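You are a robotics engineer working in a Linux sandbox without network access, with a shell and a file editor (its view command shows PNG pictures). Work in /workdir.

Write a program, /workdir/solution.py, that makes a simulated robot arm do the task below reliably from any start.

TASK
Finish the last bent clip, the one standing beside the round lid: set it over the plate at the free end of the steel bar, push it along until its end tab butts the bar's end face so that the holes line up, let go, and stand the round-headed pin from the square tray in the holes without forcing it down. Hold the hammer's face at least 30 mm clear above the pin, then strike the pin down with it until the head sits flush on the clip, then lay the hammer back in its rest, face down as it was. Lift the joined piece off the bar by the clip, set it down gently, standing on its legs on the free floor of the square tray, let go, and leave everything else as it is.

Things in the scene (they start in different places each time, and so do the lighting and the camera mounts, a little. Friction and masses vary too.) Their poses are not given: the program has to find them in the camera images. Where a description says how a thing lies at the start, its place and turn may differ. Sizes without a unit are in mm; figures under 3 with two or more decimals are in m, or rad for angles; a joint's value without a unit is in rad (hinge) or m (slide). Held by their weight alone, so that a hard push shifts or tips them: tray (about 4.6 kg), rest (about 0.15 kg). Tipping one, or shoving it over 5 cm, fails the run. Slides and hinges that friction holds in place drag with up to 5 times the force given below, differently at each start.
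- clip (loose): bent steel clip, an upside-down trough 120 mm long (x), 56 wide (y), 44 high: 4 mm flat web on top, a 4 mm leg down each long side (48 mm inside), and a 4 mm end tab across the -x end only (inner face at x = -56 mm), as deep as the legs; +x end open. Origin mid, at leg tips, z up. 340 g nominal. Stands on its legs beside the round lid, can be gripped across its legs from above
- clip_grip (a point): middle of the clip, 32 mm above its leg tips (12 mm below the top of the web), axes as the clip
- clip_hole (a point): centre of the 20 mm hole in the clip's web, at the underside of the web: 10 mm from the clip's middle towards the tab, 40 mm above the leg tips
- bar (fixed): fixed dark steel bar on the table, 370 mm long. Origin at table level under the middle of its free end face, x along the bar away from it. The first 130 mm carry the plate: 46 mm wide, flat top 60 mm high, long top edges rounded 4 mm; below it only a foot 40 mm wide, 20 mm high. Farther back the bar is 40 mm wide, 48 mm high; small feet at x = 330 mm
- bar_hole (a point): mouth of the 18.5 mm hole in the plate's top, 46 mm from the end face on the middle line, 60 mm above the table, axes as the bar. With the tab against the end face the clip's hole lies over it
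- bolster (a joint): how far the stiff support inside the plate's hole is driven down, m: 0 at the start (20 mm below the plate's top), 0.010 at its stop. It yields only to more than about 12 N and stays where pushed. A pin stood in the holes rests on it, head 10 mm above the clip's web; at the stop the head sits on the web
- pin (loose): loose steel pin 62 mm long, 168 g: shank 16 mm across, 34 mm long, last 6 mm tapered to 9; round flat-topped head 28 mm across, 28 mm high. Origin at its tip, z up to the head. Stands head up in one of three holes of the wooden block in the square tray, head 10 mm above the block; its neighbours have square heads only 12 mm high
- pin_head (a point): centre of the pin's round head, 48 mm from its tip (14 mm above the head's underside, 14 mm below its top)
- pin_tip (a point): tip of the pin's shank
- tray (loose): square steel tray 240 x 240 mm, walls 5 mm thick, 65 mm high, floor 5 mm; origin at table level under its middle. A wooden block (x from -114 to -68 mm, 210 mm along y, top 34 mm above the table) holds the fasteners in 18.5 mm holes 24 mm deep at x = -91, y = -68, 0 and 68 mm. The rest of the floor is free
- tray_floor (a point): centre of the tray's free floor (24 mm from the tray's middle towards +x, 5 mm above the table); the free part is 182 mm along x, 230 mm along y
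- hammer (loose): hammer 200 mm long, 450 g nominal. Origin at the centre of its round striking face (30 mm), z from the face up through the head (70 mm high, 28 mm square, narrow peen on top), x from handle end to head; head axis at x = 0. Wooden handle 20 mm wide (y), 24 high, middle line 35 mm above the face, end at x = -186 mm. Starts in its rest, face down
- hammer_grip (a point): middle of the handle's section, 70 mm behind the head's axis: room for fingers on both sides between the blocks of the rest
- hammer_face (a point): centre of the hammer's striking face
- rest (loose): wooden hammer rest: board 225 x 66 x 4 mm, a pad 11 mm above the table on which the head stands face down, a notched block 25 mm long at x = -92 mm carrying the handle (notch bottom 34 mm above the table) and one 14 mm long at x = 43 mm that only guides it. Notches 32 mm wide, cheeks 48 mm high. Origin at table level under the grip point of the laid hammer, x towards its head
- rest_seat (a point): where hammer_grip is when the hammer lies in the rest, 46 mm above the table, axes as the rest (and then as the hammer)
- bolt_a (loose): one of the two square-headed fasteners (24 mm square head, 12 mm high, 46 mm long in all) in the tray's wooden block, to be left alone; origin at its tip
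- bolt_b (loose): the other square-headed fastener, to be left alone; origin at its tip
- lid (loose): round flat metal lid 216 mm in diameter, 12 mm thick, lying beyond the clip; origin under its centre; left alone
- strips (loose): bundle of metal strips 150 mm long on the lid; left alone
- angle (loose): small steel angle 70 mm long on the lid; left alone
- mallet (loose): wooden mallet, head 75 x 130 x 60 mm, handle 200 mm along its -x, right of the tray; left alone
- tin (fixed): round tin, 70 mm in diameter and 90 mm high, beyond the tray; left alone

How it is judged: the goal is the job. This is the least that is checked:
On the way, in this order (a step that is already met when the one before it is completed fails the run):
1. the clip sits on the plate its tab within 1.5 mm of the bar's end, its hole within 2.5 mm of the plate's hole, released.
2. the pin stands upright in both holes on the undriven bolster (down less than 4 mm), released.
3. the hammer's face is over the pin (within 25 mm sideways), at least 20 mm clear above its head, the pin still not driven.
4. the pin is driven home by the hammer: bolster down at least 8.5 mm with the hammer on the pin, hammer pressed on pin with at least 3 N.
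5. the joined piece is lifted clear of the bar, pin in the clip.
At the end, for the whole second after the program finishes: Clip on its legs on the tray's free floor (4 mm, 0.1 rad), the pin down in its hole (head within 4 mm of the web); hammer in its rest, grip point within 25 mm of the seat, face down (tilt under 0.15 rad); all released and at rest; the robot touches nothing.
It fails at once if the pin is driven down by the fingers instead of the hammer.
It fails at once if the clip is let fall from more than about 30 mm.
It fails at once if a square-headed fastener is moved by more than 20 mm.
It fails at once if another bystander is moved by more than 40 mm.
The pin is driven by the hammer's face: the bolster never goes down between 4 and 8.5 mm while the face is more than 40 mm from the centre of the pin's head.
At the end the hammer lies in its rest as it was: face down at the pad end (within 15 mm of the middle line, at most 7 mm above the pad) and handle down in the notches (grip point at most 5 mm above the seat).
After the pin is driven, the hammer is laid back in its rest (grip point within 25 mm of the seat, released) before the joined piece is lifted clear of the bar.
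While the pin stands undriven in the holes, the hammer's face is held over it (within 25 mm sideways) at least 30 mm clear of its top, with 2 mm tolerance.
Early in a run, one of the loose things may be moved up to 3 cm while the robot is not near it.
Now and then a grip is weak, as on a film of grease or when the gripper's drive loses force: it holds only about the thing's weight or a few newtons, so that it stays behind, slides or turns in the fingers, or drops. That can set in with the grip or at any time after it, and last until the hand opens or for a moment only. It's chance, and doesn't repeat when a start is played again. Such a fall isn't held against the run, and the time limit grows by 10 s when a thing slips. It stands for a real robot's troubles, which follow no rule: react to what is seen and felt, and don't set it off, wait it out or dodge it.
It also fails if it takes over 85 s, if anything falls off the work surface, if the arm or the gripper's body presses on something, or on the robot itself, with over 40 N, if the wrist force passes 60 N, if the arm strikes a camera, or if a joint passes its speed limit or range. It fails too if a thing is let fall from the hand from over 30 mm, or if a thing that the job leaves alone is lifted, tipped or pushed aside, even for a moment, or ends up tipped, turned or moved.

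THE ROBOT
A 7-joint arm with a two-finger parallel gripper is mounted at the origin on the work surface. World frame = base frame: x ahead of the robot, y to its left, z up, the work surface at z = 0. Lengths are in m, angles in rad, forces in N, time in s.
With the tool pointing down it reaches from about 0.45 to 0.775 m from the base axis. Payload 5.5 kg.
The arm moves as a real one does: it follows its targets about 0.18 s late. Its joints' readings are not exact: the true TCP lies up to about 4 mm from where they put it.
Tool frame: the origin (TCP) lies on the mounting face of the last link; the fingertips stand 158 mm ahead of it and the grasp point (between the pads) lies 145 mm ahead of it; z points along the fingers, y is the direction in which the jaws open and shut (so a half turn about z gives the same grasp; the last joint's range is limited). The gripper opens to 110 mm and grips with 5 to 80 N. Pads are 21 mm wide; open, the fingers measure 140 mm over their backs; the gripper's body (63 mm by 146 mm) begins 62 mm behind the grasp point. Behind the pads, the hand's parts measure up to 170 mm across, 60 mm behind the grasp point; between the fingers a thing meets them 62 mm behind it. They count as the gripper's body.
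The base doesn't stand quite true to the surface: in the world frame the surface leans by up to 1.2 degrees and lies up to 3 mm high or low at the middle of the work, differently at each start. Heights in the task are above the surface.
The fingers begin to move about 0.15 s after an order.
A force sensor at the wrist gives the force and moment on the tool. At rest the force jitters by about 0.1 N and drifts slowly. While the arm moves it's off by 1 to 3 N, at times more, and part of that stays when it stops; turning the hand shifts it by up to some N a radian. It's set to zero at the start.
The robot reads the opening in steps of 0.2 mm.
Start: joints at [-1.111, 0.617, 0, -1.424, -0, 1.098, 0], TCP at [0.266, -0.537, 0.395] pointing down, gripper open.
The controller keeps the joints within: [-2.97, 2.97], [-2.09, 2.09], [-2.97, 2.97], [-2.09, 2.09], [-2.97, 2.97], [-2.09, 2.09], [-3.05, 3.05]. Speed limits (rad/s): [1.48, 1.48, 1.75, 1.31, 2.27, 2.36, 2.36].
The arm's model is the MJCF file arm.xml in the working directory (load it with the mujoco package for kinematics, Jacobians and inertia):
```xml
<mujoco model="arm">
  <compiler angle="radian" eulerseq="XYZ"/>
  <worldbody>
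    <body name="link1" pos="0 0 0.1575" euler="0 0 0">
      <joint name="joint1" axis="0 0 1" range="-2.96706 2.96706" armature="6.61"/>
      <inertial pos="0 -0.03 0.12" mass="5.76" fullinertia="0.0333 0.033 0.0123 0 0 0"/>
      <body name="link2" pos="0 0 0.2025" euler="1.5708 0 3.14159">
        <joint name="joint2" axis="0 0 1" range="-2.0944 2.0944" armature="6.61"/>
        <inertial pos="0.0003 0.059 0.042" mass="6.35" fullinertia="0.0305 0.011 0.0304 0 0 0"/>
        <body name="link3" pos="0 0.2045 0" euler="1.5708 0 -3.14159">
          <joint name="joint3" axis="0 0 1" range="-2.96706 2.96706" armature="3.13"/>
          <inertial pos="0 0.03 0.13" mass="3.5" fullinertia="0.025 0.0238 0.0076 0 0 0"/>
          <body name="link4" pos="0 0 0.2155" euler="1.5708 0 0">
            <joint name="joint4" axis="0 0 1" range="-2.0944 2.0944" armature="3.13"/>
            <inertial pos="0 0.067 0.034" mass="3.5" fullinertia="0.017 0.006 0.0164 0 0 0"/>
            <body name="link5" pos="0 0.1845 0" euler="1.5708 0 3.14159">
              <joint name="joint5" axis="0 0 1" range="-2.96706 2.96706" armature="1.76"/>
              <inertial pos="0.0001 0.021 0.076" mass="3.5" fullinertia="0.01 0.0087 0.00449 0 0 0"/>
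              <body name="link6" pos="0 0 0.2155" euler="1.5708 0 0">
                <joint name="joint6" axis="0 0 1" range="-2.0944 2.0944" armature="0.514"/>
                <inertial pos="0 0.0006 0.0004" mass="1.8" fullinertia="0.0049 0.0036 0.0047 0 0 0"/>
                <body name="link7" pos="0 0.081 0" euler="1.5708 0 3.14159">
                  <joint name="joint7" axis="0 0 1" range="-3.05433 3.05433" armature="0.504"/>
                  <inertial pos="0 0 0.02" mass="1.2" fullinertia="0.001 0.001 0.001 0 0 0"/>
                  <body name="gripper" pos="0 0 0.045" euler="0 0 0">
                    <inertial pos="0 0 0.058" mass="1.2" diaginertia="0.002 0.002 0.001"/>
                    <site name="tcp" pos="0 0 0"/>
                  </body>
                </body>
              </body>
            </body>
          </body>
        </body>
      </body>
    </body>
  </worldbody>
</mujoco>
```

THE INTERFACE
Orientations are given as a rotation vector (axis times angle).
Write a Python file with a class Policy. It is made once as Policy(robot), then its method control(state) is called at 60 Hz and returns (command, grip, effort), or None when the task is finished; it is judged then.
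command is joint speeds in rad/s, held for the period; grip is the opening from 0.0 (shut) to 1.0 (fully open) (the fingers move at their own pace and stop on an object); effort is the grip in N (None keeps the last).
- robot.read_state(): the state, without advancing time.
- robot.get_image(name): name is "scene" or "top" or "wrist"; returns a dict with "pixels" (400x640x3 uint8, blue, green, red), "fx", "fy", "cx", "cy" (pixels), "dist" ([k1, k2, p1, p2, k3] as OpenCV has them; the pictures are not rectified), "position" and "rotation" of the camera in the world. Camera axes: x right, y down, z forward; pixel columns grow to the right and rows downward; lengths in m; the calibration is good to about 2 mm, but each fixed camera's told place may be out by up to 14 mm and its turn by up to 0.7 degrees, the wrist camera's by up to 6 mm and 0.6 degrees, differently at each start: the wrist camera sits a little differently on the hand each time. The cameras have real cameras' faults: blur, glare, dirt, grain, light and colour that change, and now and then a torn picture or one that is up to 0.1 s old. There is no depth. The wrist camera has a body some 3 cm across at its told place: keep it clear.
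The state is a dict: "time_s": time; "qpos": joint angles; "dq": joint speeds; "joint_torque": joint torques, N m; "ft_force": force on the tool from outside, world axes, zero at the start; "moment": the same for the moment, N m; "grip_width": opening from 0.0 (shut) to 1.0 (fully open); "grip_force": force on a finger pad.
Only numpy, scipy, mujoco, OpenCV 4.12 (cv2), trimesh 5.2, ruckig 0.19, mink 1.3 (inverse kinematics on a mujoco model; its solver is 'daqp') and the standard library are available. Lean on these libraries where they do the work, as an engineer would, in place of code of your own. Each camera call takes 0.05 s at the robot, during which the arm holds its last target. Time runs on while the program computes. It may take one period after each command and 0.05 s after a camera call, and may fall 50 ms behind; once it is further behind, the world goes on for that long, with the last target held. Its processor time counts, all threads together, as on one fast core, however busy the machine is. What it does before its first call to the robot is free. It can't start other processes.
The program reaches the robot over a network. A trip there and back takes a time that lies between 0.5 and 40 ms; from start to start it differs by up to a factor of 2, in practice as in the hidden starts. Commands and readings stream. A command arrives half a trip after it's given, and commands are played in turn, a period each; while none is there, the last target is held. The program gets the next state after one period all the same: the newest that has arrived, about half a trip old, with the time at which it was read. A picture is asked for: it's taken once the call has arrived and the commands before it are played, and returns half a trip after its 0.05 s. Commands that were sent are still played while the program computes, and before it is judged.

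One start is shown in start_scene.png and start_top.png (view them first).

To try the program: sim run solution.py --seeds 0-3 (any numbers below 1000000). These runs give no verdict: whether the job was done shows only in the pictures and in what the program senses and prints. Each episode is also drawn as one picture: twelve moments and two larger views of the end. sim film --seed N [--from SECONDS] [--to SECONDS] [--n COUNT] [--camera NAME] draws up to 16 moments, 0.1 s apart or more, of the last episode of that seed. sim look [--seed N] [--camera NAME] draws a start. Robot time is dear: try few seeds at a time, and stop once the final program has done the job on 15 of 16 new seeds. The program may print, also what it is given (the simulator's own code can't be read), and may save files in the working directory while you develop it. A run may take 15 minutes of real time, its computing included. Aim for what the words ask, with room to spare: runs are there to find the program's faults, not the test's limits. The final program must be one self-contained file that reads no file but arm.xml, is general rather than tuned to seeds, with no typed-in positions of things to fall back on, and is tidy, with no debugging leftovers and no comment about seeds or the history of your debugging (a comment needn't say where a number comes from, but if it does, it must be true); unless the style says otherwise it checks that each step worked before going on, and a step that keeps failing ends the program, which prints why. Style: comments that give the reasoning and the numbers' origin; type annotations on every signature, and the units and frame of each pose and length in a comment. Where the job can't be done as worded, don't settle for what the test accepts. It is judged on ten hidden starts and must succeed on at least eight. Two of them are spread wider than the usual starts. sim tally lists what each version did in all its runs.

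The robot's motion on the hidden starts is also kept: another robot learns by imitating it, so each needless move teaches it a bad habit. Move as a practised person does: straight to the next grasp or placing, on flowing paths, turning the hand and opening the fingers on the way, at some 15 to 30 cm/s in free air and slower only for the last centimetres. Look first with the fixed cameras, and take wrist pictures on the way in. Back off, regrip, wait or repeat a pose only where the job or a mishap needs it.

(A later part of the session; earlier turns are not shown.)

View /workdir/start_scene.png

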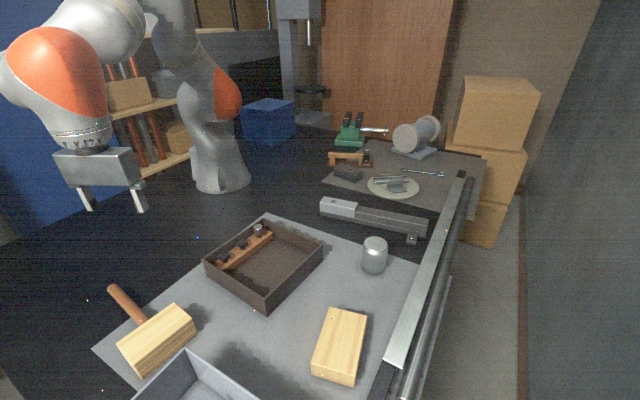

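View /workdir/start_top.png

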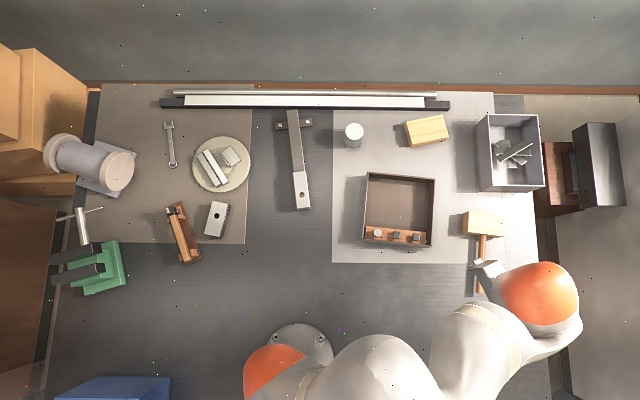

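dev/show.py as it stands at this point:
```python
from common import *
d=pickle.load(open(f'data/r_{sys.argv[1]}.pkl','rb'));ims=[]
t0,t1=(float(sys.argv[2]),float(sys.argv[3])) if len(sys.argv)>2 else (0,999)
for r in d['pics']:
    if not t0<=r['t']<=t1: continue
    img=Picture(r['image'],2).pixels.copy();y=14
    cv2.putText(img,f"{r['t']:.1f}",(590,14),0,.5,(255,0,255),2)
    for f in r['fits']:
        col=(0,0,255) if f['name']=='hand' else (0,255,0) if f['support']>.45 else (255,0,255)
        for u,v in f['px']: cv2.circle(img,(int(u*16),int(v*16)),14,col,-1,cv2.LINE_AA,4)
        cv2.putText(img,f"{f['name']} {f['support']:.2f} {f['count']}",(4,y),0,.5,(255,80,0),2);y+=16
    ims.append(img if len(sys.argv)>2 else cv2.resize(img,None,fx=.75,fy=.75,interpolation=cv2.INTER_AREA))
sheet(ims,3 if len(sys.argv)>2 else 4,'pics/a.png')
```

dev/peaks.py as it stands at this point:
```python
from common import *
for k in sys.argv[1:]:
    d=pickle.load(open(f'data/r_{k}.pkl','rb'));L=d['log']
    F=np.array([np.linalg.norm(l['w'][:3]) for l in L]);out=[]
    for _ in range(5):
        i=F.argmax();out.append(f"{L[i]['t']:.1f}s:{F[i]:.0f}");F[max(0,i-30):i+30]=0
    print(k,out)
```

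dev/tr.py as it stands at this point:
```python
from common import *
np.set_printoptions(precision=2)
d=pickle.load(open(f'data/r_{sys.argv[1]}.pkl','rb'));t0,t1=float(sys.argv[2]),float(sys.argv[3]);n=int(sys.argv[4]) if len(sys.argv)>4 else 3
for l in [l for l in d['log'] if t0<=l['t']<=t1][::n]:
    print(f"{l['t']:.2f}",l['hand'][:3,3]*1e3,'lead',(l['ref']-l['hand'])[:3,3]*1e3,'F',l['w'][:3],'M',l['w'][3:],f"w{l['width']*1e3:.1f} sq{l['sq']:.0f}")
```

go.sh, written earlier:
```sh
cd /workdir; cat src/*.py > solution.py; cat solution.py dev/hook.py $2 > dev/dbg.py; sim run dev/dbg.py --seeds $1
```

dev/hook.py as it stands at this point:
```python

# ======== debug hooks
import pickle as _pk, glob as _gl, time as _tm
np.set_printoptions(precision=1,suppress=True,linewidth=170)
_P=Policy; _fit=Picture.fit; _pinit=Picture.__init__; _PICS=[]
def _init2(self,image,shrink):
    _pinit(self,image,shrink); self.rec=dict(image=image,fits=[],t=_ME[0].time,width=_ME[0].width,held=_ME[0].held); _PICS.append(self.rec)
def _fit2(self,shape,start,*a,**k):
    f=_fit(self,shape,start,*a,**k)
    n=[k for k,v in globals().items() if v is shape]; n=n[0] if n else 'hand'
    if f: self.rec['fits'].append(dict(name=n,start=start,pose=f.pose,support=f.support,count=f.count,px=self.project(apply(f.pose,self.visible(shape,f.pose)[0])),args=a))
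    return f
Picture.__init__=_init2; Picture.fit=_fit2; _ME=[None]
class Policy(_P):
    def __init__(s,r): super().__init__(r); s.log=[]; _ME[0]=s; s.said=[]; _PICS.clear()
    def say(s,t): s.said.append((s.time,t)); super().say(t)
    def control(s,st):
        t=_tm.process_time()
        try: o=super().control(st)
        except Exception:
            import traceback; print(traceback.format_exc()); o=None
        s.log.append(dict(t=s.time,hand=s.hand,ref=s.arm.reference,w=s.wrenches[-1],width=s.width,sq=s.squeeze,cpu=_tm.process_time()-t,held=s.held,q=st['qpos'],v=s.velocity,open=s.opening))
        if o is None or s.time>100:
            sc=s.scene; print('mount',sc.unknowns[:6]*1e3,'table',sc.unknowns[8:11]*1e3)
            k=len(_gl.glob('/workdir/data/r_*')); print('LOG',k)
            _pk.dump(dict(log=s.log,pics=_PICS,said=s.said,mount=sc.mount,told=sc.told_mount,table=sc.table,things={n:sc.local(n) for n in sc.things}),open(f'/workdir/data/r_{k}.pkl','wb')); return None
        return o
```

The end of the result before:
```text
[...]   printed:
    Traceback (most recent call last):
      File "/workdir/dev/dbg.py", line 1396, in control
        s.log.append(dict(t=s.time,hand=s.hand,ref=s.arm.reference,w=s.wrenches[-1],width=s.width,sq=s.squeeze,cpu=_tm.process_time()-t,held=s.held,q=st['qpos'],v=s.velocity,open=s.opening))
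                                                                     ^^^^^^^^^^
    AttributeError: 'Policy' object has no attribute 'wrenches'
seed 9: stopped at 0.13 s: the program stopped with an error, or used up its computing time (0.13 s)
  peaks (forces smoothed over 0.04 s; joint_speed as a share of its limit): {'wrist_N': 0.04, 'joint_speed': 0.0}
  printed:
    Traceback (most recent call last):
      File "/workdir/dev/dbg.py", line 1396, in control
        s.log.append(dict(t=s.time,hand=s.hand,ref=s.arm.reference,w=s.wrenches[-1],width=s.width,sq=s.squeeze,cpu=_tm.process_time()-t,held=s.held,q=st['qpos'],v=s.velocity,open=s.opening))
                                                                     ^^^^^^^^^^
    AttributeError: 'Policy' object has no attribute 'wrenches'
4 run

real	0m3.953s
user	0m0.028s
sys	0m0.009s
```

```bash
cd /workdir; sed -i "s/w=s.wrenches\[-1\]/w=np.r_[st['ft_force'],st['moment']]/" dev/hook.py; time bash dev/go.sh 6-9
```

```text
seed 6: ran (39.84 s, 0.88 s of it while the program computed)
  peaks (forces smoothed over 0.04 s; joint_speed as a share of its limit): {'wrist_N': 30.98, 'joint_speed': 0.79}
  printed:
     11.8 s  clip -0.3 -1.5
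     12.4 s  clip on the bar, 0.4 mm off
     18.9 s  pin -1.4
     19.5 s  pin on the bar, 0.9 mm off
     26.4 s  struck: 23 N, face -0.9 mm from flush, 0.0
     30.2 s  hammer -0.2
     30.8 s  hammer on the rest, 0.3 mm off
     37.3 s  joined 0.9
     37.9 s  clip on the tray, 0.2 mm off
     38.5 s  done
    mount [-1.  -1.6  3.2  1.9  2.6  4.3] table [ 0.6  3.9 15.2]
    LOG 6
seed 7: ran (39.38 s, 0.87 s of it while the program computed)
  peaks (forces smoothed over 0.04 s; joint_speed as a share of its limit): {'wrist_N': 32.54, 'joint_speed': 0.67}
  printed:
     10.4 s  clip 0.2 -1.5
     11.0 s  clip on the bar, 1.1 mm off
     14.3 s  the grip on the pin is weak (11 N)
     14.3 s  the grip is too weak to lift the pin
     19.5 s  pin -4.2
     20.1 s  pin on the bar, 0.6 mm off
     26.4 s  struck: 24 N, face -1.5 mm from flush, -0.5
     29.9 s  hammer 0.6
     30.4 s  hammer on the rest, 0.4 mm off
     36.9 s  joined 0.7
     37.5 s  clip on the tray, 0.4 mm off
     38.1 s  done
    mount [ 3.4 -0.9  0.4  1.5 -3.1  6.6] table [ 1.  17.1 -3. ]
    LOG 8
seed 8: ran (39.24 s, 0.94 s of it while the program computed)
  peaks (forces smoothed over 0.04 s; joint_speed as a share of its limit): {'wrist_N': 29.7, 'joint_speed': 0.38}
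  printed:
     11.1 s  clip -0.6 -0.7
     11.7 s  clip on the bar, 0.9 mm off
     17.4 s  pin -1.7
     18.0 s  pin on the bar, 0.8 mm off
     25.2 s  struck: 22 N, face 0.1 mm from flush, 1.2
     29.4 s  hammer -0.4
     30.0 s  hammer on the rest, 0.3 mm off
     36.7 s  joined 0.3
     37.3 s  clip on the tray, 0.1 mm off
     37.9 s  done
    mount [ 3.3 -2.1 -0.   2.1 -2.  -3.5] table [-1.7 -0.2  9.8]
    LOG 7
seed 9: ran (17.91 s, 0.87 s of it while the program computed)
  peaks (forces smoothed over 0.04 s; joint_speed as a share of its limit): {'wrist_N': 9.74, 'joint_speed': 0.52}
  printed:
      9.8 s  the clip stops 40 mm above its seat
     12.0 s  the wrist camera does not find what it looks for
     14.3 s  the wrist camera does not find what it looks for
     16.5 s  the wrist camera does not find what it looks for
     16.5 s  giving up: the step with the clip keeps failing
    mount [-1.  -1.9  1.1 -5.9 -2.7  0.4] table [-2.  -4.2  4.7]
    LOG 5
seed 6 drawn, picture: /workdir/pics/film_27_6.png
seed 7 drawn, picture: /workdir/pics/film_27_7.png
seed 8 drawn, picture: /workdir/pics/film_27_8.png
seed 9 drawn, picture: /workdir/pics/film_27_9.png
4 run

real	1m17.056s
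user	0m0.024s
sys	0m0.011s
```

```bash
cd /workdir; python dev/show.py 5 0 12.5; python dev/peaks.py 5 6 7 8; python dev/tr.py 5 6 10.2 6; echo; python dev/tr.py 6 25.4 26.8 2;echo; python dev/tr.py 8 18.2 19.7 4
```

View /workdir/pics/a.png

```text
5 ['9.8s:12', '6.4s:8', '7.9s:8', '4.2s:7', '11.2s:7']
6 ['30.3s:38', '26.5s:34', '10.6s:28', '37.4s:19', '11.9s:16']
7 ['25.4s:31', '10.0s:29', '29.4s:25', '36.8s:18', '11.1s:12']
8 ['9.2s:40', '26.5s:35', '29.9s:31', '37.0s:17', '10.5s:12']
6.00 [427.61 303.53  36.87] lead [ 0.01  0.05 -9.46] F [-2.17  1.36 -0.47] M [-0.01 -0.02  0.05] w73.1 sq0
6.10 [427.6  303.55  31.73] lead [ 0.02  0.03 -5.16] F [-2.29  1.3  -0.74] M [-0.01 -0.03  0.05] w73.1 sq0
6.20 [427.58 303.53  28.55] lead [ 0.04  0.05 -1.99] F [-2.66  1.63 -1.13] M [-0.01 -0.02  0.05] w73.1 sq0
6.30 [427.59 303.55  27.24] lead [ 0.03  0.03 -0.67] F [-2.55  1.29 -0.3 ] M [-0.01 -0.03  0.05] w73.1 sq0
6.40 [427.61 303.56  26.79] lead [ 0.01  0.02 -0.22] F [-2.7   1.3  -0.33] M [-0.02 -0.02  0.06] w58.9 sq0
6.50 [427.64 303.57  26.73] lead [-0.02  0.01  0.77] F [-3.13  0.55  6.5 ] M [-0.15  0.39  0.06] w55.7 sq25
6.60 [427.59 303.54  26.88] lead [0.04 0.04 6.98] F [-2.75  1.27 -4.89] M [ 0.01 -0.01  0.05] w55.7 sq25
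6.70 [427.44 303.44  29.23] lead [ 0.19  0.14 18.8 ] F [-2.25  1.22 -5.8 ] M [ 0.   -0.01  0.06] w55.7 sq25
6.80 [427.41 303.42  36.95] lead [ 0.22  0.15 30.33] F [-2.79  1.25 -6.36] M [ 0.01 -0.01  0.05] w55.7 sq25
6.97 [427.73 303.64  58.64] lead [-0.11 -0.07 28.33] F [-2.61  1.73 -4.08] M [ 0.02 -0.04  0.05] w55.7 sq25
7.07 [427.58 303.53  71.52] lead [ 0.72 -1.2  33.19] F [-2.21  2.07 -5.61] M [ 0.01 -0.01  0.05] w55.7 sq25
7.17 [427.87 303.24  87.74] lead [ 4.45 -6.98 29.48] F [-2.88  1.38 -4.18] M [0.05 0.02 0.06] w55.7 sq25
7.27 [429.57 300.81 103.26] lead [ 10.84 -17.05  18.83] F [-3.43  2.39 -3.57] M [0.11 0.05 0.07] w55.7 sq25
7.37 [434.22 293.8  114.16] lead [ 17.47 -28.69   8.4 ] F [-3.61  1.05 -2.94] M [0.14 0.07 0.06] w55.7 sq25
7.47 [442.28 281.03 119.48] lead [ 21.21 -37.53   3.14] F [-3.7   3.1  -3.11] M [0.12 0.04 0.07] w55.7 sq25
7.57 [452.76 263.3  121.48] lead [ 21.56 -42.03   1.2 ] F [-3.99  3.28 -3.94] M [ 0.06 -0.    0.06] w55.7 sq25
7.67 [463.83 242.8  122.18] lead [ 20.25 -44.25   0.54] F [-3.04  1.46 -3.  ] M [ 0.03 -0.03  0.05] w55.7 sq25
7.77 [474.41 220.98 122.45] lead [ 18.35 -45.57   0.34] F [-1.85  3.11 -3.69] M [ 0.01 -0.04  0.05] w55.7 sq25
7.87 [484.09 198.41 122.58] lead [ 16.23 -46.52   0.28] F [-1.46  2.69 -7.09] M [ 0.   -0.04  0.03] w55.7 sq25
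7.97 [492.74 175.31 122.67] lead [ 14.03 -47.23   0.26] F [-0.22  2.22 -4.36] M [ 0.01 -0.05  0.03] w55.7 sq25
8.07 [500.3  151.81 122.74] lead [ 11.37 -45.82   0.26] F [ 1.2   2.13 -3.77] M [-0.01 -0.05  0.02] w55.7 sq25
8.23 [509.6  115.46 122.86] lead [  4.92 -25.4    0.21] F [ 2.3  -2.23 -5.12] M [-0.3 -0.1  0. ] w55.7 sq25
8.33 [512.25 102.39 122.91] lead [  3.5  -20.83  -0.12] F [-0.06  1.21 -4.28] M [-0.02 -0.04  0.01] w55.7 sq25
8.43 [514.22  91.16 122.87] lead [  1.67 -11.7   -4.29] F [-0.69 -0.05 -4.51] M [-0.11 -0.04  0.01] w55.7 sq25
8.53 [515.32  84.01 121.42] lead [  0.53  -4.59 -12.16] F [-1.12  0.02 -2.19] M [-0.11 -0.03  0.01] w55.7 sq25
8.63 [515.71  80.97 116.3 ] lead [  0.13  -1.56 -16.37] F [-0.83  1.61 -3.41] M [-0.05 -0.03  0.01] w55.7 sq25
8.87 [515.69  79.5  100.98] lead [ 0.12 -0.08 -5.28] F [-0.08  1.21 -5.06] M [-0.02 -0.02  0.02] w55.7 sq25
8.97 [515.65  79.43  97.84] lead [-1.43  0.56 -2.41] F [-0.72  1.53 -4.86] M [-0.01 -0.02  0.01] w55.7 sq25
9.07 [515.2   79.6   96.24] lead [-8.33  2.98 -0.81] F [-0.12  1.01 -4.5 ] M [-0.04 -0.08  0.01] w55.7 sq25
9.17 [512.03  80.67  95.62] lead [-15.3    5.29  -0.19] F [ 0.71  1.65 -4.13] M [-0.05 -0.12  0.02] w55.7 sq25
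9.27 [505.07  83.1   95.41] lead [-15.26   5.07   0.02] F [-0.71  1.11 -4.05] M [-0.02 -0.05  0.01] w55.7 sq25
9.37 [497.02  85.81  95.34] lead [-8.5   2.75  0.08] F [-1.09  2.22 -4.47] M [0.01 0.06 0.02] w55.7 sq25
9.47 [491.74  87.52  95.32] lead [-3.25  1.02 -2.91] F [-1.54  1.15 -4.46] M [0.01 0.06 0.02] w55.9 sq9
9.57 [489.66  88.21  94.44] lead [-1.19  0.31 -7.03] F [-0.91  1.32 -3.24] M [-0.01  0.01  0.02] w55.9 sq9
9.67 [488.83  88.41  91.3 ] lead [-0.39  0.09 -8.89] F [-0.69  1.28 -3.84] M [-0.01 -0.    0.02] w55.9 sq9
9.77 [488.59  88.47  87.02] lead [-0.12  0.04  0.  ] F [-1.9   3.17  9.18] M [0.04 0.16 0.03] w55.7 sq9
9.87 [488.64  88.65  83.93] lead [-0.18 -0.13  4.57] F [0.6  3.26 7.81] M [-0.   -0.24  0.04] w57.1 sq9
9.97 [488.33  88.48  85.72] lead [ 0.13  0.04 10.41] F [-0.75  1.57 -4.82] M [-0.02 -0.01  0.02] w56.8 sq9
10.07 [488.28  88.47  89.94] lead [ 0.19  0.05 21.31] F [-1.11  1.4  -5.27] M [-0.   -0.01  0.01] w56.8 sq9
10.17 [488.27  88.48  99.06] lead [ 0.2   0.04 30.75] F [-1.17  1.65 -5.19] M [-0.01 -0.01  0.02] w56.8 sq9

25.40 [485.55 -12.33 185.13] lead [-0.03 -2.33 -0.34] F [-2.28 -0.87 -3.83] M [-0.06  0.19  0.05] w19.5 sq80
25.43 [485.51 -13.03 185.  ] lead [ 0.02 -1.63 -0.22] F [-2.26 -0.23 -3.31] M [-0.05  0.18  0.06] w19.5 sq80
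25.47 [485.47 -13.52 184.91] lead [ 0.06 -1.15 -0.12] F [-2.11 -0.41 -3.47] M [-0.04  0.18  0.06] w19.5 sq80
25.50 [485.45 -13.86 184.84] lead [ 0.07 -0.8  -0.05] F [-2.22 -0.49 -3.52] M [-0.03  0.18  0.06] w19.5 sq80
25.53 [485.43 -14.11 184.79] lead [ 0.1  -0.55  0.  ] F [-2.   -0.52 -3.8 ] M [-0.02  0.18  0.05] w19.5 sq80
25.57 [485.43 -14.28 184.76] lead [ 0.1  -0.39  0.03] F [-2.09 -0.37 -3.68] M [-0.02  0.18  0.06] w19.5 sq80
25.60 [485.42 -14.4  184.73] lead [ 0.11 -0.27  0.06] F [-2.3  -0.31 -3.63] M [-0.01  0.18  0.06] w19.5 sq80
25.63 [485.41 -14.47 184.71] lead [ 0.12 -0.19  0.06] F [-2.42 -0.19 -3.75] M [-0.01  0.18  0.06] w19.5 sq80
25.67 [485.4  -14.53 184.7 ] lead [ 0.04 -0.11 -0.52] F [-2.2  -0.11 -3.75] M [-0.01  0.18  0.05] w19.5 sq80
25.70 [485.4  -14.57 184.69] lead [-0.04 -0.04 -2.71] F [-2.37  0.   -3.37] M [-0.01  0.18  0.06] w19.5 sq80
25.73 [485.42 -14.6  184.55] lead [-0.06 -0.01 -7.27] F [-2.43  0.03 -2.49] M [-0.02  0.18  0.05] w19.5 sq80
25.77 [485.48 -14.61 183.87] lead [ -0.12   0.   -13.78] F [-2.32 -0.26 -0.56] M [-0.01  0.17  0.05] w19.5 sq80
25.80 [485.59 -14.62 181.96] lead [ -0.23   0.01 -20.67] F [-1.73  0.29  1.28] M [-0.01  0.16  0.06] w19.5 sq80
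25.83 [485.63 -14.62 178.19] lead [ -0.28   0.01 -26.21] F [-1.04 -0.38  1.15] M [-0.01  0.17  0.06] w19.5 sq80
25.87 [485.81 -14.63 172.68] lead [ -0.45   0.02 -29.45] F [-2.03 -0.66  0.65] M [-0.01  0.15  0.06] w19.5 sq80
25.90 [485.91 -14.64 165.65] lead [ -0.55   0.03 -29.55] F [-2.26 -0.76 -0.45] M [-0.01  0.16  0.05] w19.5 sq80
25.93 [485.91 -14.62 157.8 ] lead [ -0.56   0.01 -26.32] F [-1.74 -0.91 -4.16] M [-0.02  0.16  0.06] w19.5 sq80
25.97 [485.81 -14.61 149.99] lead [ -0.45  -0.   -20.63] F [-1.56 -0.9  -5.6 ] M [-0.01  0.18  0.06] w19.5 sq80
26.00 [485.61 -14.61 143.1 ] lead [ -0.25  -0.   -14.3 ] F [-2.23 -0.95 -6.96] M [-0.02  0.18  0.05] w19.5 sq80
26.03 [485.41 -14.6  137.85] lead [-0.05 -0.02 -9.06] F [-5.34  0.12  8.49] M [-0.   -0.28  0.07] w19.5 sq80
26.07 [485.45 -14.6  134.5 ] lead [-0.1  -0.01 -5.71] F [-4.25 -0.24  6.11] M [ 0.   -0.06  0.07] w19.5 sq80
26.10 [485.45 -14.6  132.48] lead [-0.09 -0.01 -3.69] F [-4.07 -0.65  5.41] M [ 0.01 -0.04  0.06] w19.5 sq80
26.13 [485.43 -14.6  131.21] lead [-0.07 -0.01 -2.42] F [-3.82 -0.2   5.93] M [ 0.01 -0.02  0.06] w19.5 sq80
26.17 [485.44 -14.6  130.42] lead [-0.08 -0.01 -1.72] F [-3.38 -0.35  5.69] M [ 0.   -0.01  0.06] w19.5 sq80
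26.20 [485.45 -14.61 129.92] lead [-0.1   0.   -1.49] F [-3.36 -0.02  6.02] M [0.01 0.01 0.06] w19.5 sq80
26.23 [485.46 -14.61 129.59] lead [-0.11  0.   -1.42] F [-3.32 -0.13  5.97] M [0.01 0.01 0.06] w19.5 sq80
26.27 [485.47 -14.61 129.36] lead [-0.12  0.   -1.45] F [-3.79 -0.32  7.4 ] M [0.01 0.1  0.06] w19.5 sq80
26.30 [485.47 -14.61 129.17] lead [-0.14  0.   -1.53] F [-4.99 -0.1  10.67] M [0.01 0.06 0.06] w19.5 sq80
26.33 [485.53 -14.61 129.02] lead [-0.21  0.01 -1.65] F [-5.44  0.   14.82] M [-0.    0.    0.06] w19.5 sq80
26.37 [485.61 -14.61 128.88] lead [-0.31  0.01 -1.77] F [-6.04  0.01 18.64] M [ 0.01 -0.02  0.06] w19.5 sq80
26.47 [485.85 -14.62 128.44] lead [-0.52  0.01  0.4 ] F [-8.38 -0.05 31.35] M [ 0.01 -0.09  0.05] w19.5 sq80
26.50 [485.92 -14.62 128.33] lead [-0.58  0.01  0.76] F [-7.61  0.04 30.39] M [ 0.03 -0.15  0.06] w19.5 sq80
26.53 [485.91 -14.61 128.31] lead [-0.58  0.    1.43] F [-7.71 -0.05 30.24] M [ 0.01 -0.19  0.07] w19.5 sq80
26.57 [485.93 -14.62 128.47] lead [-0.59  0.01  2.55] F [-5.32 -0.18 23.8 ] M [ 0.   -0.38  0.06] w19.5 sq80
26.60 [485.96 -14.62 128.69] lead [-0.63  0.01  4.43] F [-2.04 -0.26 15.17] M [-0.01 -0.73  0.07] w19.5 sq80
26.63 [485.94 -14.62 128.97] lead [-0.61  0.01  7.11] F [ 0.09 -0.02  6.25] M [-0.02 -0.76  0.06] w19.5 sq80
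26.67 [485.73 -14.61 129.38] lead [-0.4   0.   10.38] F [-1.84 -0.19 -2.79] M [-0.02  0.02  0.06] w19.5 sq80
26.70 [485.36 -14.6  130.07] lead [-0.03 -0.01 13.88] F [-2.67  0.09 -4.63] M [-0.    0.22  0.06] w19.5 sq80
26.73 [485.17 -14.6  131.31] lead [ 0.17  0.02 17.12] F [-2.38 -0.09 -5.35] M [-0.    0.2   0.05] w19.5 sq80
26.77 [485.11 -14.59 133.17] lead [ 0.23  0.23 19.85] F [-2.21  0.12 -4.1 ] M [-0.01  0.19  0.05] w19.5 sq80
26.80 [485.1  -14.59 135.6 ] lead [ 0.27  0.8  21.88] F [-2.27 -0.14 -4.46] M [-0.02  0.19  0.05] w19.5 sq80

18.21 [479.27   8.51 113.7 ] lead [ 0.05  0.15 -7.4 ] F [-0.49  0.43 -1.35] M [-0.02  0.04 -0.01] w27.6 sq5
18.27 [479.28   8.57 111.05] lead [ 0.05  0.13 -6.67] F [-1.32  0.16 -1.5 ] M [-0.02  0.03 -0.02] w27.6 sq5
18.34 [479.28   8.61 108.56] lead [ 0.05  0.11 -5.67] F [-1.47  0.95 -1.68] M [-0.03  0.04 -0.01] w27.6 sq5
18.41 [479.26   8.66 106.38] lead [ 0.07  0.09 -4.64] F [-0.98  0.87 -1.46] M [-0.06  0.05 -0.02] w27.6 sq5
18.48 [479.26   8.69 104.55] lead [ 0.08  0.08 -3.72] F [-1.7   0.64 -1.68] M [-0.05  0.06 -0.02] w27.6 sq5
18.54 [479.27   8.72 103.07] lead [ 0.07  0.06 -2.95] F [-1.27  0.79 -1.51] M [-0.06  0.05 -0.01] w27.6 sq5
18.61 [479.27   8.74 101.89] lead [ 0.07  0.05 -2.32] F [-0.96  0.41 -1.88] M [-0.06  0.06 -0.02] w27.6 sq5
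18.68 [479.28   8.76 100.96] lead [ 0.07  0.05 -1.92] F [-1.14  0.68 -1.84] M [-0.06  0.05 -0.02] w27.6 sq5
18.74 [479.28   8.77 100.2 ] lead [ 0.07  0.04 -1.7 ] F [-1.32  0.43 -1.76] M [-0.06  0.06 -0.02] w27.6 sq5
18.81 [479.29   8.79  99.56] lead [ 0.06  0.04 -1.59] F [-1.04  0.5  -1.36] M [-0.06  0.06 -0.02] w27.6 sq5
18.88 [479.29   8.79  98.98] lead [ 0.06  0.04 -1.54] F [-1.16  0.55 -1.43] M [-0.06  0.07 -0.01] w27.6 sq5
18.94 [479.29   8.81  98.42] lead [ 0.06  0.04 -1.52] F [-1.45  0.43 -1.31] M [-0.07  0.06 -0.01] w27.6 sq5
19.01 [479.3    8.82  97.88] lead [ 0.06  0.04 -1.51] F [-1.2   0.39 -1.68] M [-0.07  0.07 -0.02] w27.6 sq5
19.07 [479.3    8.83  97.34] lead [ 0.06  0.04 -1.5 ] F [-1.19  0.47 -1.62] M [-0.07  0.06 -0.01] w27.6 sq5
19.14 [479.3    8.84  96.8 ] lead [ 0.06  0.04 -1.5 ] F [-0.79  0.11 -1.78] M [-0.07  0.06 -0.01] w27.6 sq5
19.21 [479.3    8.84  96.27] lead [ 0.06  0.05 -1.5 ] F [-1.07  0.31 -1.93] M [-0.07  0.07 -0.01] w27.6 sq5
19.27 [479.3    8.86  95.73] lead [ 0.06  0.04 -1.49] F [-1.32  0.12 -1.4 ] M [-0.07  0.07 -0.02] w27.6 sq5
19.34 [479.3    8.86  95.2 ] lead [ 0.06  0.05 -1.49] F [-1.11  0.56 -1.55] M [-0.08  0.07 -0.01] w27.6 sq5
19.41 [479.3    8.88  94.66] lead [ 0.06  0.04 -1.49] F [-1.42  0.15 -1.58] M [-0.08  0.07 -0.02] w27.6 sq5
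19.48 [479.32   8.89  94.15] lead [0.04 0.01 0.  ] F [-1.79  0.32  6.13] M [-0.09  0.11 -0.02] w27.6 sq5
19.54 [479.51   8.88  93.85] lead [-0.15  0.02  0.3 ] F [-1.97 -0.02  8.99] M [-0.14  0.19 -0.01] w27.6 sq5
19.61 [479.47   8.87  93.91] lead [-0.11  0.03  0.24] F [-1.81  0.22  5.38] M [-0.11  0.18 -0.01] w27.6 sq5
19.68 [479.41   8.89  93.98] lead [-0.05  0.01  0.2 ] F [-1.2   0.86 -0.2 ] M [-0.01  0.03 -0.02] w34.6 sq0
```

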